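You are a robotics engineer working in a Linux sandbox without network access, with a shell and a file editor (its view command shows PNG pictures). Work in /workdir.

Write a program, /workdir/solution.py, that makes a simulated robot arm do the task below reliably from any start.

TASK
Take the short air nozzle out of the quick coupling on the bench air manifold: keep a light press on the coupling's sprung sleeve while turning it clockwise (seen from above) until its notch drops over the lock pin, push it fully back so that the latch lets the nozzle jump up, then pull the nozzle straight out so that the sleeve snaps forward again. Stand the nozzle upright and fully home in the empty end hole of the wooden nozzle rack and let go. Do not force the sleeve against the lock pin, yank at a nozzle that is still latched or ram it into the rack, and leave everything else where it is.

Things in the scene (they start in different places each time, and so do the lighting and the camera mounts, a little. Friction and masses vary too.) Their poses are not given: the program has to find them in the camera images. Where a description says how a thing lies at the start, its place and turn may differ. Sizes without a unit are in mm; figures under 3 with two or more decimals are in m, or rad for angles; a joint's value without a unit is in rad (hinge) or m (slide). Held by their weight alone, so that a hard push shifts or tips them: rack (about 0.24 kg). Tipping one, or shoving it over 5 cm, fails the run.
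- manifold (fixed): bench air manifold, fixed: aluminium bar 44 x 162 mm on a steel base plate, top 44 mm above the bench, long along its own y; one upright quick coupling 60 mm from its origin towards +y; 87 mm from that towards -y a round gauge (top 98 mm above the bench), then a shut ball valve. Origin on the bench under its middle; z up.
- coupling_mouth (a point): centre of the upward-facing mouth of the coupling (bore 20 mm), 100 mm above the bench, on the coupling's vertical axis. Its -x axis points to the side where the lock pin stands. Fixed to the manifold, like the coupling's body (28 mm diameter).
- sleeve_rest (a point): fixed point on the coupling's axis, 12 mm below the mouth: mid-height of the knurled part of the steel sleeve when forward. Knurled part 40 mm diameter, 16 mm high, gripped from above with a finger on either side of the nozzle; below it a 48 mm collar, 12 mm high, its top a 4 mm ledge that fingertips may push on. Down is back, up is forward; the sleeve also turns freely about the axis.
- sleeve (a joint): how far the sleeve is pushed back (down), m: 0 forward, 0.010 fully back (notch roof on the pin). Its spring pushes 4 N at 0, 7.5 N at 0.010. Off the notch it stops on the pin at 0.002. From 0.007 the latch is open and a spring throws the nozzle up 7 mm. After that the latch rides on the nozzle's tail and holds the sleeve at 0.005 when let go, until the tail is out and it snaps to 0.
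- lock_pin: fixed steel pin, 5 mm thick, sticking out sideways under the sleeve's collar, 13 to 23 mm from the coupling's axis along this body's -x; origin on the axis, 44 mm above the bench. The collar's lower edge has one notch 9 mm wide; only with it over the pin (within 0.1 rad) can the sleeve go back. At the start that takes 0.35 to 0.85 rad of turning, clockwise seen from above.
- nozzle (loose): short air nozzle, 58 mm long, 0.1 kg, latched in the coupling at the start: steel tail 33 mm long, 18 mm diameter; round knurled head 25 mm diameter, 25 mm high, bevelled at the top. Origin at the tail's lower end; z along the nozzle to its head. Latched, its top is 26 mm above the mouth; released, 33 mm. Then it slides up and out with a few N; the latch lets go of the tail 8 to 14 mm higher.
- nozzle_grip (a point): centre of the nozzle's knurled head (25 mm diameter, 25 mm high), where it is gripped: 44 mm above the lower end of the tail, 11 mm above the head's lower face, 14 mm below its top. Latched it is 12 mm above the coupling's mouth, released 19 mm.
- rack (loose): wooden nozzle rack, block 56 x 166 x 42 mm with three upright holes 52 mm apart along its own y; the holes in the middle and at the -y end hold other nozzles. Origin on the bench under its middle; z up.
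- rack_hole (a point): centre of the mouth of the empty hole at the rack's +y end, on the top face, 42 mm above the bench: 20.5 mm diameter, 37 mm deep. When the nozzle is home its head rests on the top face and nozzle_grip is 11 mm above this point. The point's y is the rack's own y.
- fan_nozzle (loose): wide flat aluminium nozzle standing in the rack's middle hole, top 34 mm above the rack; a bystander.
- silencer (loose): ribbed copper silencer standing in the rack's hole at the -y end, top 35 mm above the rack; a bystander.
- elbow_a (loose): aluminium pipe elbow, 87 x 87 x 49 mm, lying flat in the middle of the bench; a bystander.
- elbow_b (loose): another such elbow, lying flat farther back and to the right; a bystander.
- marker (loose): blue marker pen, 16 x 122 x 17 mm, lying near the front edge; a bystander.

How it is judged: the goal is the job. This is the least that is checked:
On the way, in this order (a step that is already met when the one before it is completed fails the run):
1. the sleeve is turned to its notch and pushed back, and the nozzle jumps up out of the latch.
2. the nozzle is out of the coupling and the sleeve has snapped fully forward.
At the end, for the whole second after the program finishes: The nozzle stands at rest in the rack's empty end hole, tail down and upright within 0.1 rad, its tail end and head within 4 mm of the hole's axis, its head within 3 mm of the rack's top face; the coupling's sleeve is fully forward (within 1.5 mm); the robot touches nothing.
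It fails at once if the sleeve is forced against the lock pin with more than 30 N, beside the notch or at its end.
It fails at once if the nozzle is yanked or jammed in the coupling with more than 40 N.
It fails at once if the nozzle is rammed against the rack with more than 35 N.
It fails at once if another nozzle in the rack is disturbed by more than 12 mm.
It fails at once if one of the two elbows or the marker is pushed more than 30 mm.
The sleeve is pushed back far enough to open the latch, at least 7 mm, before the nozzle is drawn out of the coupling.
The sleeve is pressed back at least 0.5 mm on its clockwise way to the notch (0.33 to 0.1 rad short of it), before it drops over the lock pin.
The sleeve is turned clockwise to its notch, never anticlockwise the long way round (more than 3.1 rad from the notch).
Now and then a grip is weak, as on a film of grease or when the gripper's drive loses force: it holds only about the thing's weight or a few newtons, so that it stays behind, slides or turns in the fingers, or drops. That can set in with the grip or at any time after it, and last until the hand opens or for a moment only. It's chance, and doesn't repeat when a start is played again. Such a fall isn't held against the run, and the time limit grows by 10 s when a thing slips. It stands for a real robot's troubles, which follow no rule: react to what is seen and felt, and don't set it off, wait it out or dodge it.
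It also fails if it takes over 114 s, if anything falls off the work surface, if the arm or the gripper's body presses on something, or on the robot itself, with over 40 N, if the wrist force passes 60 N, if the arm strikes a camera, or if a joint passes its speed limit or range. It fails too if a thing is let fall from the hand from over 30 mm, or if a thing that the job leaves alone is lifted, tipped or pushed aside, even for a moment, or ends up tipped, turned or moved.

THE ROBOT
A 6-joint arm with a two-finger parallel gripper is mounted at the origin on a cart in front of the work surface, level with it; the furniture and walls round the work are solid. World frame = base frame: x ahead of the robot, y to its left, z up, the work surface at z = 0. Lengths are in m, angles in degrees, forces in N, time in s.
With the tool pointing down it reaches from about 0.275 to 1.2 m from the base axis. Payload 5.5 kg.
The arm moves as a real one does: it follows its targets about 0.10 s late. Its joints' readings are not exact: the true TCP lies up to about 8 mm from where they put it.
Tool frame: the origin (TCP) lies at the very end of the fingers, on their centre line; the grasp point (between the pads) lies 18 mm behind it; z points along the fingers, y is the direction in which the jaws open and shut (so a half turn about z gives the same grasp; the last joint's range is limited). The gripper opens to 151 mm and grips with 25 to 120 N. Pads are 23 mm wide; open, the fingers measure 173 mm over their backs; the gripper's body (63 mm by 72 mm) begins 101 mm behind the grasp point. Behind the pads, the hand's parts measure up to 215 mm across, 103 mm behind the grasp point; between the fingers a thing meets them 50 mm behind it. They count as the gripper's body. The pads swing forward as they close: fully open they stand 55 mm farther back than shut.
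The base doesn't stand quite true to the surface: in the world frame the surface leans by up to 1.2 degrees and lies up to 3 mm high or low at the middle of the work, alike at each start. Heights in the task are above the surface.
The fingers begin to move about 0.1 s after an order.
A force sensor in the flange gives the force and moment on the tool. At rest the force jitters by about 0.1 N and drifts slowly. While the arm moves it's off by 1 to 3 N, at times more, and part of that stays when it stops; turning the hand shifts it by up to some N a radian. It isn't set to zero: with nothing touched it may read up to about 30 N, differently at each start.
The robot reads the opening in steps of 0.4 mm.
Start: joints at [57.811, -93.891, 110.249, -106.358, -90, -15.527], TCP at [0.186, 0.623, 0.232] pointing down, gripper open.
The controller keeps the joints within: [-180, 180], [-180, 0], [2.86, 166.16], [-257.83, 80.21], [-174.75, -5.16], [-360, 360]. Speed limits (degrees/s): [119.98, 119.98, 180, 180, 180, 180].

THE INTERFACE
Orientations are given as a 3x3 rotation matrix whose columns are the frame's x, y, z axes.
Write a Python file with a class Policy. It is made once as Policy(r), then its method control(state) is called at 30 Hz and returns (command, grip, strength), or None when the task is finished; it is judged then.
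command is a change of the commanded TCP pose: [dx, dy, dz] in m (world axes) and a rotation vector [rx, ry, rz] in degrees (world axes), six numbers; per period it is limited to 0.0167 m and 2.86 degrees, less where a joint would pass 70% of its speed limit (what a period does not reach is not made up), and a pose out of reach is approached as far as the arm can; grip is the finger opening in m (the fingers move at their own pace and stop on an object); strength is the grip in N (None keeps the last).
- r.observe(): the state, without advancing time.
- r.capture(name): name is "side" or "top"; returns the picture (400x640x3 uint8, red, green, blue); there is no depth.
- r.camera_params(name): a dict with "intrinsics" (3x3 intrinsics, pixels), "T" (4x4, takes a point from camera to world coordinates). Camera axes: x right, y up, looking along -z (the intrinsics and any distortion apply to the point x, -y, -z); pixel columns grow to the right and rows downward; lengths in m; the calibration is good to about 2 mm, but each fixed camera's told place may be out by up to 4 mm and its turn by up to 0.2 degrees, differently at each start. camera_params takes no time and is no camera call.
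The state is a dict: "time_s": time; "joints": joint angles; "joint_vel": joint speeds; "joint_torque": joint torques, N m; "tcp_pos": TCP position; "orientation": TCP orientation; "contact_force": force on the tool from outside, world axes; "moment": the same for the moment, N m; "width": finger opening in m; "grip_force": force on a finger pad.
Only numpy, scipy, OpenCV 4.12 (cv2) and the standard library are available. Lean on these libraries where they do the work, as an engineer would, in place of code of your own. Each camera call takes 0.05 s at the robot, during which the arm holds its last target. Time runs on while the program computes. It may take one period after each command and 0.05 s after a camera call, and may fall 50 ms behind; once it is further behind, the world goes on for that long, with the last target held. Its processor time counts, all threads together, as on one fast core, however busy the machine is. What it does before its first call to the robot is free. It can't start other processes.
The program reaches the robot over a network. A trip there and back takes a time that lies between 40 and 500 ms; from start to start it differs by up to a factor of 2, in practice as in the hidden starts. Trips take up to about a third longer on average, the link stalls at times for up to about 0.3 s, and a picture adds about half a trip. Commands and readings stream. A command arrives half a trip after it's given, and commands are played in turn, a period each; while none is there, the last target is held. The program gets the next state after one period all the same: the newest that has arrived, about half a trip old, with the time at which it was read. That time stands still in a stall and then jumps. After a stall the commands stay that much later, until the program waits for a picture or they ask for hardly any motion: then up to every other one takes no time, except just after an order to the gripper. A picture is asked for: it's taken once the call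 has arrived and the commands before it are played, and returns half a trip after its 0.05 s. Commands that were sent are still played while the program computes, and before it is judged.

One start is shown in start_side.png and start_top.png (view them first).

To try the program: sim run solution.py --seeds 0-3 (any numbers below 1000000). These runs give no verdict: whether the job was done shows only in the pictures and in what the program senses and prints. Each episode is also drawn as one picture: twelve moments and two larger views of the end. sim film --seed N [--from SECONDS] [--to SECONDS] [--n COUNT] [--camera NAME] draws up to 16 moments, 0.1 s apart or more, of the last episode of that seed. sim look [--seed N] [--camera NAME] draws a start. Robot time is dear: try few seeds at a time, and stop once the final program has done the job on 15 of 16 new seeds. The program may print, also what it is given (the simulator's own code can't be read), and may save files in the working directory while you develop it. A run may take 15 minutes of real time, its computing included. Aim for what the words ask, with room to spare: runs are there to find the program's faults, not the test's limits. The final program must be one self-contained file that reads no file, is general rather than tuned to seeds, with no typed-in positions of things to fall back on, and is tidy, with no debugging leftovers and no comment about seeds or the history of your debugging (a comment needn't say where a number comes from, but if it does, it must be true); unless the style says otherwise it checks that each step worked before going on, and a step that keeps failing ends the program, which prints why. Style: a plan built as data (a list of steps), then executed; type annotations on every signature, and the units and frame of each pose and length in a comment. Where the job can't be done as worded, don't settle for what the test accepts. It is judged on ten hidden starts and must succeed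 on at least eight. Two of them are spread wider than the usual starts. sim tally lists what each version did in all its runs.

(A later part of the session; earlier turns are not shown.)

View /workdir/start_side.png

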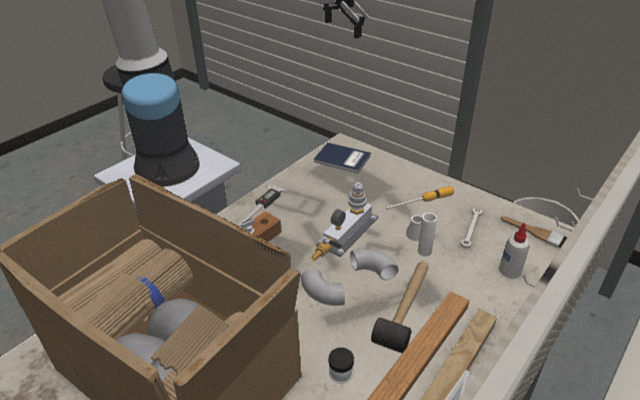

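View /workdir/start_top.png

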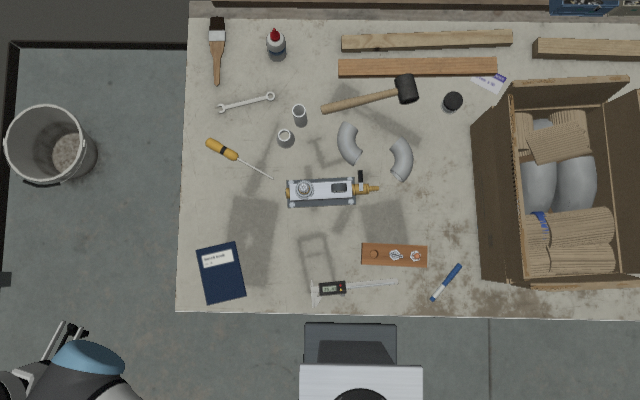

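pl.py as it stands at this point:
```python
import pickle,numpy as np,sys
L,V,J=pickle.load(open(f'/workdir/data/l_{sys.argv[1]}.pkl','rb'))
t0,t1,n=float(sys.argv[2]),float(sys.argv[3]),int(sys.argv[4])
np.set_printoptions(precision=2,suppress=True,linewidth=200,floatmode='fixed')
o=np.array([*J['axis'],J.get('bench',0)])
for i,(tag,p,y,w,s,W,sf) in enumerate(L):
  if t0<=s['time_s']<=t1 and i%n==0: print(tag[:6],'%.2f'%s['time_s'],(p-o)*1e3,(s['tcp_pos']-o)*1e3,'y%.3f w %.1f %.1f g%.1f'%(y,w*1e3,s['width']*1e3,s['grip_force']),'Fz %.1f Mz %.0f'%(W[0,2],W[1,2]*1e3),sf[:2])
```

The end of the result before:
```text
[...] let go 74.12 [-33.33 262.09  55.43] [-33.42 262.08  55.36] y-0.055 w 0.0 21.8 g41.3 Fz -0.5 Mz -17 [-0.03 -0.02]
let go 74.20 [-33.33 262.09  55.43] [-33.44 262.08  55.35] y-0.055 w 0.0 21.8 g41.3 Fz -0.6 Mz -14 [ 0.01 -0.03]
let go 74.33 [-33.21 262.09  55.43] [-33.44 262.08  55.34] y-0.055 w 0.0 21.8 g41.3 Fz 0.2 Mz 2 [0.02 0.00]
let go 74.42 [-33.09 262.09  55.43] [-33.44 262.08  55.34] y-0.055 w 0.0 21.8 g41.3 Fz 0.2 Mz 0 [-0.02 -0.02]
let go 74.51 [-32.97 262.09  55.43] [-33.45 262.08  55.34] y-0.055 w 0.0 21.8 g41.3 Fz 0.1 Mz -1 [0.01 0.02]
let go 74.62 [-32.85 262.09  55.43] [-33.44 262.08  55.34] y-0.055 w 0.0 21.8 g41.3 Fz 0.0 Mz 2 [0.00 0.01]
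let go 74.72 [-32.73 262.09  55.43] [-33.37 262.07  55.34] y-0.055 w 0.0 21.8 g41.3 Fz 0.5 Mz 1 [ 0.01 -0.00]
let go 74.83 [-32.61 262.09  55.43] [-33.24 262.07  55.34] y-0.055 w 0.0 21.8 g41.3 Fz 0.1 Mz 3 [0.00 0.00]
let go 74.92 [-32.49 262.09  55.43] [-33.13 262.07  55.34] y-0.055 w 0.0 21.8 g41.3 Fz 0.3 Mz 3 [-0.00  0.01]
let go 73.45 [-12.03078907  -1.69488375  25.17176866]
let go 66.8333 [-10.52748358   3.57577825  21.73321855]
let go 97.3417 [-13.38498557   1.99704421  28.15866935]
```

```bash
cd /workdir; python3 pl.py 718 33.6 37.8 4 | cut -c1-150; python3 pl.py 718 26.6 28.1 4 | cut -c1-150; python3 pl.py 2236 69 90 12 | cut -c1-150;  python3 pl.py 2236 48 58 15 | cut -c1-150
```

View /workdir/pics/film_17_4.png

```text
grip s 33.67 [ 0.00  0.00 80.46] [ 0.04 -0.02 80.47] y0.516 w 43.0 42.8 g0.0 Fz -1.0 Mz 5 [-0.03  0.00]
grip s 33.79 [ 0.00  0.00 80.46] [ 0.00 -0.00 80.46] y0.517 w 43.0 42.8 g0.0 Fz -0.9 Mz 10 [ 0.01 -0.01]
grip s 33.92 [ 0.00  0.00 80.27] [-0.00 -0.00 80.46] y0.518 w 43.0 42.8 g0.0 Fz -0.2 Mz 3 [-0.01  0.01]
grip s 34.06 [ 0.00  0.00 79.90] [-0.00  0.00 80.46] y0.518 w 43.0 42.8 g0.0 Fz -0.0 Mz 8 [-0.01  0.01]
grip s 34.20 [ 0.00  0.00 79.53] [-0.00  0.00 80.46] y0.518 w 43.0 42.8 g0.0 Fz 0.1 Mz -5 [-0.00 -0.02]
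grip s 34.33 [ 0.00  0.00 79.33] [ 0.01 -0.01 80.35] y0.518 w 43.0 42.8 g0.0 Fz 0.3 Mz 0 [ 0.00 -0.00]
grip s 34.46 [ 0.00  0.00 78.99] [ 0.00 -0.00 80.02] y0.518 w 43.0 42.8 g0.0 Fz 0.6 Mz 8 [ 0.00 -0.00]
grip s 34.59 [ 0.00  0.00 78.66] [-0.00  0.00 79.65] y0.518 w 43.0 42.8 g0.0 Fz -0.2 Mz -2 [0.01 0.02]
grip s 34.71 [ 0.00  0.00 78.39] [-0.01 -0.00 79.41] y0.518 w 43.0 42.8 g0.0 Fz 0.1 Mz -4 [0.02 0.00]
grip s 34.87 [ 0.00  0.00 78.06] [ 0.01 -0.00 79.08] y0.518 w 43.0 42.8 g0.0 Fz 0.3 Mz -13 [-0.01  0.01]
grip s 35.00 [ 0.00  0.00 77.74] [-0.01  0.00 78.72] y0.518 w 43.0 42.8 g0.0 Fz 0.4 Mz -4 [-0.03 -0.01]
grip s 35.13 [ 0.00  0.00 77.40] [-0.00  0.00 78.43] y0.518 w 43.0 42.8 g0.0 Fz 0.3 Mz -10 [-0.03  0.01]
grip s 35.27 [ 0.00  0.00 77.11] [ 0.00 -0.00 78.14] y0.518 w 43.0 42.8 g0.0 Fz 0.3 Mz -3 [-0.00 -0.01]
grip s 35.39 [ 0.00  0.00 76.76] [ 0.00 -0.00 77.85] y0.518 w 43.0 42.8 g0.0 Fz 0.9 Mz -12 [-0.04 -0.01]
grip s 35.53 [ 0.00  0.00 76.43] [-0.01  0.00 77.48] y0.518 w 43.0 42.8 g0.0 Fz 0.8 Mz -6 [-0.01 -0.00]
grip s 35.67 [ 0.00  0.00 76.15] [-0.00  0.00 77.19] y0.518 w 43.0 42.8 g0.0 Fz 0.9 Mz -4 [-0.01 -0.03]
grip s 35.80 [ 0.00  0.00 75.78] [-0.00 -0.00 76.84] y0.518 w 43.0 42.8 g0.0 Fz 0.9 Mz -1 [0.02 0.02]
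grip s 35.92 [ 0.00  0.00 75.44] [-0.00 -0.00 76.54] y0.518 w 43.0 42.8 g0.0 Fz 1.2 Mz -4 [0.01 0.00]
grip s 36.06 [ 0.00  0.00 75.14] [-0.00  0.00 76.23] y0.518 w 43.0 42.8 g0.0 Fz 1.1 Mz 3 [-0.01 -0.01]
grip s 36.20 [ 0.00  0.00 74.81] [ 0.00 -0.00 75.87] y0.518 w 43.0 42.8 g0.0 Fz 0.7 Mz -4 [-0.00  0.01]
grip s 36.33 [ 0.00  0.00 74.48] [ 0.00 -0.00 75.52] y0.518 w 43.0 42.8 g0.0 Fz 0.8 Mz -6 [-0.03  0.03]
grip s 36.47 [ 0.00  0.00 74.30] [ 0.06 -0.03 75.26] y0.518 w 43.0 42.8 g0.5 Fz 2.0 Mz 4 [-0.16  0.04]
grip s 36.60 [ 0.00  0.00 75.26] [ 0.09 -0.04 74.98] y0.518 w 43.0 42.8 g0.9 Fz 2.4 Mz 4 [-0.27  0.16]
grip s 36.72 [ 0.00  0.00 75.26] [ 0.12 -0.04 74.73] y0.518 w 34.0 42.8 g1.1 Fz 3.1 Mz 6 [-0.36  0.30]
grip s 36.87 [ 0.00  0.00 75.26] [ 0.16 -0.05 74.51] y0.518 w 34.0 42.8 g1.4 Fz 3.6 Mz 5 [-0.42  0.42]
grip s 36.99 [ 0.00  0.00 75.26] [ 0.06 -0.03 75.09] y0.518 w 34.0 42.8 g0.3 Fz 1.5 Mz -1 [-0.34  0.04]
turn s 37.13 [ 0.01  0.02 75.17] [ 0.33 -0.00 75.51] y0.518 w 34.0 38.6 g25.6 Fz 3.6 Mz 13 [0.91 1.55]
turn s 37.26 [ 0.05  0.07 74.99] [ 0.32  0.01 75.51] y0.518 w 34.0 38.6 g25.6 Fz 3.3 Mz -9 [1.03 1.44]
turn s 37.40 [ 0.08  0.12 74.80] [ 0.32  0.01 75.51] y0.518 w 34.0 38.6 g25.6 Fz 3.5 Mz 2 [1.02 1.42]
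turn s 37.52 [ 0.11  0.17 74.62] [ 0.33  0.02 75.48] y0.518 w 34.0 38.6 g25.6 Fz 4.4 Mz 0 [0.60 1.45]
turn s 37.67 [ 0.11  0.22 74.43] [ 0.39  0.05 75.36] y0.518 w 34.0 38.6 g25.9 Fz 6.2 Mz -7 [-0.44  1.53]
turn s 37.79 [ 0.08  0.27 74.25] [ 0.44  0.04 75.24] y0.518 w 34.0 38.6 g26.1 Fz 8.3 Mz 5 [-1.57  1.46]
grip s 26.60 [ 0.00  0.00 77.70] [-0.00 -0.00 78.62] y0.518 w 43.0 42.8 g0.0 Fz 0.2 Mz 0 [ 0.00 -0.01]
grip s 26.73 [ 0.00  0.00 77.35] [-0.01  0.00 78.34] y0.518 w 43.0 42.8 g0.0 Fz -0.2 Mz 7 [0.00 0.00]
grip s 26.87 [ 0.00  0.00 77.11] [ 0.00 -0.00 78.08] y0.518 w 43.0 42.8 g0.0 Fz -0.2 Mz -3 [-0.00  0.01]
grip s 26.99 [ 0.00  0.00 76.79] [-0.00 -0.00 77.79] y0.518 w 43.0 42.8 g0.0 Fz 0.1 Mz 1 [ 0.02 -0.02]
grip s 27.13 [ 0.00  0.00 76.45] [ 0.00  0.00 77.43] y0.518 w 43.0 42.8 g0.0 Fz -0.1 Mz 8 [-0.00 -0.02]
grip s 27.27 [ 0.00  0.00 76.17] [ 0.00 -0.00 77.17] y0.518 w 43.0 42.8 g0.0 Fz 0.1 Mz 7 [ 0.00 -0.02]
grip s 27.40 [ 0.00  0.00 75.91] [-0.00 -0.00 76.86] y0.518 w 43.0 42.8 g0.0 Fz -0.3 Mz -1 [-0.01 -0.00]
grip s 27.52 [ 0.00  0.00 75.61] [-0.00 -0.00 76.56] y0.518 w 43.0 42.8 g0.0 Fz -0.8 Mz -1 [-0.00 -0.01]
grip s 27.67 [ 0.00  0.00 75.48] [ 0.03 -0.01 76.27] y0.518 w 43.0 42.8 g0.5 Fz 0.6 Mz -4 [ 0.10 -0.14]
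grip s 27.80 [ 0.00  0.00 76.27] [ 0.14 -0.04 76.12] y0.518 w 43.0 42.8 g1.4 Fz 2.5 Mz 26 [-0.37  0.47]
grip s 27.93 [ 0.00  0.00 76.27] [ 0.19 -0.05 75.89] y0.518 w 34.0 42.8 g1.8 Fz 3.3 Mz 20 [-0.66  0.68]
grip s 28.06 [ 0.00  0.00 76.27] [ 0.20 -0.05 75.71] y0.518 w 34.0 42.8 g1.8 Fz 3.2 Mz 20 [-0.58  0.64]
insert 69.11 [-112.92 -284.17   97.51] [-113.02 -284.15   97.93] y-0.198 w 0.0 21.8 g41.4 Fz -0.3 Mz 1 [ 0.01 -0.02]
insert 69.52 [-112.92 -284.17   96.40] [-113.02 -284.14   97.47] y-0.198 w 0.0 21.8 g41.4 Fz 0.1 Mz -8 [ 0.06 -0.03]
insert 69.92 [-112.91 -284.17   95.27] [-113.02 -284.14   96.35] y-0.198 w 0.0 21.8 g41.4 Fz -0.2 Mz 6 [ 0.05 -0.02]
insert 70.31 [-112.91 -284.17   94.15] [-113.02 -284.15   95.26] y-0.198 w 0.0 21.8 g41.4 Fz 0.0 Mz 2 [0.06 0.01]
insert 70.71 [-112.90 -284.18   92.98] [-113.01 -284.15   94.12] y-0.198 w 0.0 21.8 g41.4 Fz 0.2 Mz -0 [ 0.05 -0.05]
insert 71.11 [-112.90 -284.18   91.91] [-113.01 -284.15   92.98] y-0.198 w 0.0 21.8 g41.4 Fz 0.1 Mz 3 [ 0.05 -0.07]
insert 71.51 [-112.89 -284.19   90.94] [-113.01 -284.15   91.91] y-0.198 w 0.0 21.8 g41.4 Fz -0.2 Mz 4 [ 0.05 -0.02]
insert 71.90 [-112.89 -284.19   89.82] [-113.00 -284.16   90.98] y-0.198 w 0.0 21.8 g41.4 Fz 0.7 Mz 8 [ 0.02 -0.02]
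insert 72.31 [-112.89 -284.19   88.67] [-113.00 -284.16   89.82] y-0.198 w 0.0 21.8 g41.4 Fz 0.6 Mz 4 [-0.03 -0.06]
insert 72.71 [-112.89 -284.20   87.54] [-113.00 -284.17   88.68] y-0.198 w 0.0 21.8 g41.4 Fz 0.8 Mz -4 [ 0.07 -0.06]
insert 73.11 [-112.88 -284.20   86.41] [-112.99 -284.17   87.55] y-0.198 w 0.0 21.8 g41.4 Fz 0.6 Mz 1 [ 0.06 -0.07]
insert 73.51 [-112.87 -284.21   85.33] [-112.98 -284.18   86.43] y-0.198 w 0.0 21.8 g41.4 Fz 0.1 Mz 4 [ 0.08 -0.02]
insert 73.92 [-112.87 -284.21   84.17] [-112.98 -284.18   85.32] y-0.198 w 0.0 21.8 g41.4 Fz 0.4 Mz 2 [ 0.06 -0.04]
insert 74.31 [-112.86 -284.22   83.07] [-112.97 -284.19   84.20] y-0.198 w 0.0 21.8 g41.4 Fz 0.1 Mz 2 [ 0.02 -0.03]
insert 74.71 [-112.86 -284.22   81.97] [-112.97 -284.19   83.08] y-0.198 w 0.0 21.8 g41.4 Fz 0.3 Mz 5 [ 0.06 -0.01]
insert 75.12 [-112.85 -284.22   80.89] [-112.97 -284.19   81.95] y-0.198 w 0.0 21.8 g41.4 Fz -0.0 Mz 1 [ 0.06 -0.02]
insert 75.52 [-112.85 -284.22   79.78] [-112.96 -284.20   80.88] y-0.198 w 0.0 21.8 g41.4 Fz 0.3 Mz 13 [ 0.05 -0.03]
insert 75.92 [-112.85 -284.23   78.76] [-112.96 -284.20   79.81] y-0.198 w 0.0 21.8 g41.4 Fz -0.0 Mz 4 [ 0.04 -0.01]
insert 76.30 [-112.84 -284.23   77.69] [-112.95 -284.20   78.80] y-0.198 w 0.0 21.8 g41.4 Fz 0.4 Mz -1 [ 0.02 -0.04]
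insert 76.71 [-112.84 -284.23   76.59] [-112.95 -284.20   77.71] y-0.198 w 0.0 21.8 g41.4 Fz 0.2 Mz 4 [ 0.04 -0.01]
insert 77.11 [-112.84 -284.24   75.49] [-112.89 -284.24   76.67] y-0.198 w 0.0 21.8 g41.4 Fz 0.8 Mz -6 [-0.22 -0.27]
insert 77.52 [-112.89 -284.28   76.45] [-112.69 -284.40   75.77] y-0.198 w 0.0 21.8 g41.7 Fz 5.0 Mz 3 [-1.09 -1.21]
insert 77.92 [-111.12 -284.17   77.43] [-112.88 -284.41   76.05] y-0.198 w 0.0 21.8 g41.4 Fz -0.3 Mz 6 [-0.13 -0.90]
insert 78.31 [-111.12 -284.18   76.72] [-111.25 -284.16   77.35] y-0.198 w 0.0 21.8 g41.4 Fz -0.4 Mz -3 [-0.23 -0.17]
insert 78.71 [-111.15 -284.20   75.62] [-111.16 -284.22   76.82] y-0.198 w 0.0 21.8 g41.4 Fz 1.3 Mz 8 [-0.50 -0.50]
insert 79.11 [-111.21 -284.25   77.44] [-110.95 -284.40   75.98] y-0.198 w 0.0 21.8 g41.8 Fz 5.3 Mz 22 [-1.22 -1.48]
insert 79.52 [-112.02 -282.61   77.71] [-111.25 -284.33   76.83] y-0.198 w 0.0 21.8 g41.3 Fz -0.2 Mz 14 [-0.08 -0.50]
insert 79.92 [-112.03 -282.62   78.57] [-111.98 -282.55   77.83] y-0.198 w 0.0 21.8 g41.8 Fz 4.4 Mz 1 [-1.67  1.28]
insert 80.32 [-113.82 -282.61   79.30] [-112.08 -282.56   78.26] y-0.198 w 0.0 21.8 g41.3 Fz -0.3 Mz -1 [-0.02 -0.08]
insert 80.71 [-113.82 -282.61   78.48] [-113.92 -282.58   79.22] y-0.198 w 0.0 21.8 g41.3 Fz 0.0 Mz 1 [ 0.01 -0.06]
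insert 81.11 [-113.82 -282.62   77.42] [-113.93 -282.58   78.50] y-0.198 w 0.0 21.8 g41.3 Fz -0.0 Mz -12 [-0.01 -0.03]
insert 81.50 [-113.87 -282.62   76.30] [-113.78 -282.65   77.64] y-0.198 w 0.0 21.8 g41.6 Fz 4.2 Mz 19 [-1.56 -0.02]
insert 81.91 [-114.72 -284.17   79.05] [-113.54 -282.80   76.95] y-0.198 w 0.0 21.8 g42.7 Fz 12.4 Mz 37 [-4.83  0.13]
insert 82.31 [-114.72 -284.17   78.55] [-114.78 -284.07   78.98] y-0.198 w 0.0 21.8 g41.3 Fz -0.1 Mz 4 [-0.01 -0.02]
insert 82.72 [-114.71 -284.17   77.53] [-114.83 -284.14   78.54] y-0.198 w 0.0 21.8 g41.3 Fz -0.6 Mz 1 [0.06 0.01]
insert 83.10 [-114.71 -284.17   76.52] [-114.82 -284.15   77.56] y-0.198 w 0.0 21.8 g41.3 Fz -0.7 Mz 7 [0.04 0.02]
insert 83.51 [-114.71 -284.17   75.42] [-114.79 -284.16   76.53] y-0.198 w 0.0 21.8 g41.3 Fz 0.2 Mz 16 [-0.05 -0.12]
insert 83.92 [-114.75 -284.22   74.26] [-114.58 -284.30   75.65] y-0.198 w 0.0 21.8 g41.6 Fz 3.5 Mz 7 [-0.90 -0.82]
insert 84.32 [-113.82 -285.73   77.05] [-114.29 -284.53   74.89] y-0.198 w 0.0 21.8 g42.7 Fz 11.9 Mz 32 [-3.43 -1.38]
insert 84.71 [-113.82 -285.73   76.64] [-114.00 -285.56   76.98] y-0.198 w 0.0 21.8 g41.4 Fz 0.0 Mz 2 [ 0.09 -0.05]
insert 85.11 [-113.81 -285.73   75.59] [-113.92 -285.70   76.66] y-0.198 w 0.0 21.8 g41.4 Fz -0.4 Mz 11 [0.03 0.06]
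insert 85.51 [-113.81 -285.73   74.50] [-113.93 -285.70   75.57] y-0.198 w 0.0 21.8 g41.4 Fz -0.5 Mz -15 [ 0.04 -0.02]
insert 85.91 [-113.81 -285.74   73.46] [-113.91 -285.72   74.50] y-0.198 w 0.0 21.8 g41.4 Fz -0.5 Mz -3 [-0.03 -0.24]
insert 86.32 [-113.81 -285.77   72.38] [-113.90 -285.75   73.45] y-0.198 w 0.0 21.8 g41.4 Fz -0.3 Mz 7 [-0.04 -0.38]
insert 86.71 [-113.82 -285.80   71.36] [-113.90 -285.78   72.43] y-0.198 w 0.0 21.8 g41.4 Fz -0.4 Mz 13 [-0.00 -0.38]
insert 87.11 [-113.82 -285.84   70.32] [-113.91 -285.80   71.39] y-0.198 w 0.0 21.8 g41.4 Fz -0.2 Mz 6 [-0.04 -0.33]
insert 87.51 [-113.82 -285.87   69.24] [-113.91 -285.84   70.35] y-0.198 w 0.0 21.8 g41.4 Fz 0.1 Mz 8 [-0.02 -0.30]
insert 87.90 [-113.82 -285.89   68.16] [-113.91 -285.86   69.28] y-0.198 w 0.0 21.8 g41.4 Fz 0.1 Mz -0 [ 0.07 -0.22]
insert 88.31 [-113.81 -285.91   67.04] [-113.91 -285.89   68.18] y-0.198 w 0.0 21.8 g41.4 Fz 0.5 Mz 16 [ 0.10 -0.20]
insert 88.71 [-113.80 -285.93   65.94] [-113.89 -285.91   67.08] y-0.198 w 0.0 21.8 g41.4 Fz 0.5 Mz 3 [ 0.15 -0.17]
insert 89.12 [-113.78 -285.95   64.89] [-113.88 -285.92   65.96] y-0.198 w 0.0 21.8 g41.4 Fz 0.5 Mz -1 [ 0.16 -0.15]
insert 89.51 [-113.76 -285.97   63.81] [-113.86 -285.94   64.94] y-0.198 w 0.0 21.8 g41.4 Fz 0.1 Mz 2 [ 0.12 -0.16]
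insert 89.91 [-113.75 -285.98   62.75] [-113.84 -285.96   63.85] y-0.198 w 0.0 21.8 g41.4 Fz 0.0 Mz -2 [ 0.16 -0.10]
refind 48.41 [  0.52   0.03 133.51] [  0.52   0.04 133.18] y-0.198 w 40.0 0.0 g0.0 Fz 0.1 Mz -7 [-0.04  0.01]
refind 48.90 [  0.52   0.03 133.51] [  0.51   0.03 133.51] y-0.198 w 40.0 34.3 g0.0 Fz 0.0 Mz 12 [0.01 0.03]
refind 49.41 [  0.52   0.03 154.00] [  0.24  -0.05 136.59] y-0.198 w 0.0 40.0 g0.0 Fz -0.3 Mz -8 [-0.05 -0.01]
refind 49.91 [  0.52   0.03 154.00] [  0.52   0.03 154.01] y-0.198 w 0.0 4.3 g0.0 Fz 0.1 Mz 1 [-0.05  0.01]
refind 50.41 [  0.00   0.00 150.00] [  0.37   0.07 152.18] y-0.198 w 0.0 0.0 g0.0 Fz -0.4 Mz -4 [0.01 0.03]
refind 50.92 [  0.00   0.00 149.59] [ -0.00  -0.00 150.00] y-0.198 w 0.0 0.0 g0.0 Fz 0.1 Mz 2 [0.01 0.00]
refind 51.42 [  0.00   0.00 148.28] [ -0.00   0.00 149.34] y-0.198 w 0.0 0.0 g0.0 Fz -0.0 Mz 2 [0.02 0.01]
refind 51.91 [  0.00   0.00 146.95] [ -0.01   0.00 148.05] y-0.198 w 0.0 0.0 g0.0 Fz 0.4 Mz 1 [ 0.03 -0.03]
refind 52.40 [  0.00   0.00 145.62] [ -0.01  -0.00 146.77] y-0.198 w 0.0 -0.0 g0.0 Fz 0.4 Mz -1 [-0.00 -0.01]
refind 52.91 [  0.00   0.00 144.28] [ -0.01  -0.00 145.45] y-0.198 w 0.0 0.0 g0.0 Fz 0.5 Mz 13 [ 0.01 -0.02]
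refind 53.42 [  0.00   0.00 142.94] [ -0.01  -0.00 144.11] y-0.198 w 0.0 0.0 g0.0 Fz 1.1 Mz 3 [-0.02 -0.04]
refind 53.92 [  0.00   0.00 141.56] [ -0.01  -0.00 142.69] y-0.198 w 0.0 0.0 g0.0 Fz 0.7 Mz -4 [-0.04 -0.01]
refind 54.41 [  0.00   0.00 140.21] [ -0.00  -0.00 141.35] y-0.198 w 0.0 0.0 g0.0 Fz 0.5 Mz -0 [ 0.00 -0.01]
refind 54.91 [  0.00   0.00 138.86] [ -0.01  -0.00 140.01] y-0.198 w 0.0 0.0 g0.0 Fz 0.6 Mz -9 [-0.04  0.00]
refind 55.41 [  0.00   0.00 137.48] [ -0.01   0.00 138.64] y-0.198 w 0.0 0.0 g0.0 Fz 0.5 Mz 5 [-0.03  0.00]
refind 55.91 [  0.00   0.00 136.13] [ -0.01  -0.00 137.32] y-0.198 w 0.0 0.0 g0.0 Fz 1.1 Mz 3 [-0.02 -0.01]
refind 56.41 [  0.00   0.00 134.83] [ -0.00  -0.00 135.96] y-0.198 w 0.0 0.0 g0.0 Fz 0.3 Mz 20 [-0.01 -0.03]
refind 56.92 [  0.00   0.00 133.51] [ -0.01  -0.00 134.63] y-0.198 w 0.0 0.0 g0.0 Fz 0.3 Mz 6 [ 0.02 -0.04]
refind 57.42 [  0.00   0.00 132.19] [ -0.00  -0.00 133.32] y-0.198 w 0.0 -0.0 g0.0 Fz 0.1 Mz 2 [ 0.02 -0.03]
refind 57.92 [  0.00   0.00 130.83] [ -0.00  -0.00 132.00] y-0.198 w 0.0 0.0 g0.0 Fz 0.8 Mz 10 [ 0.03 -0.01]
```

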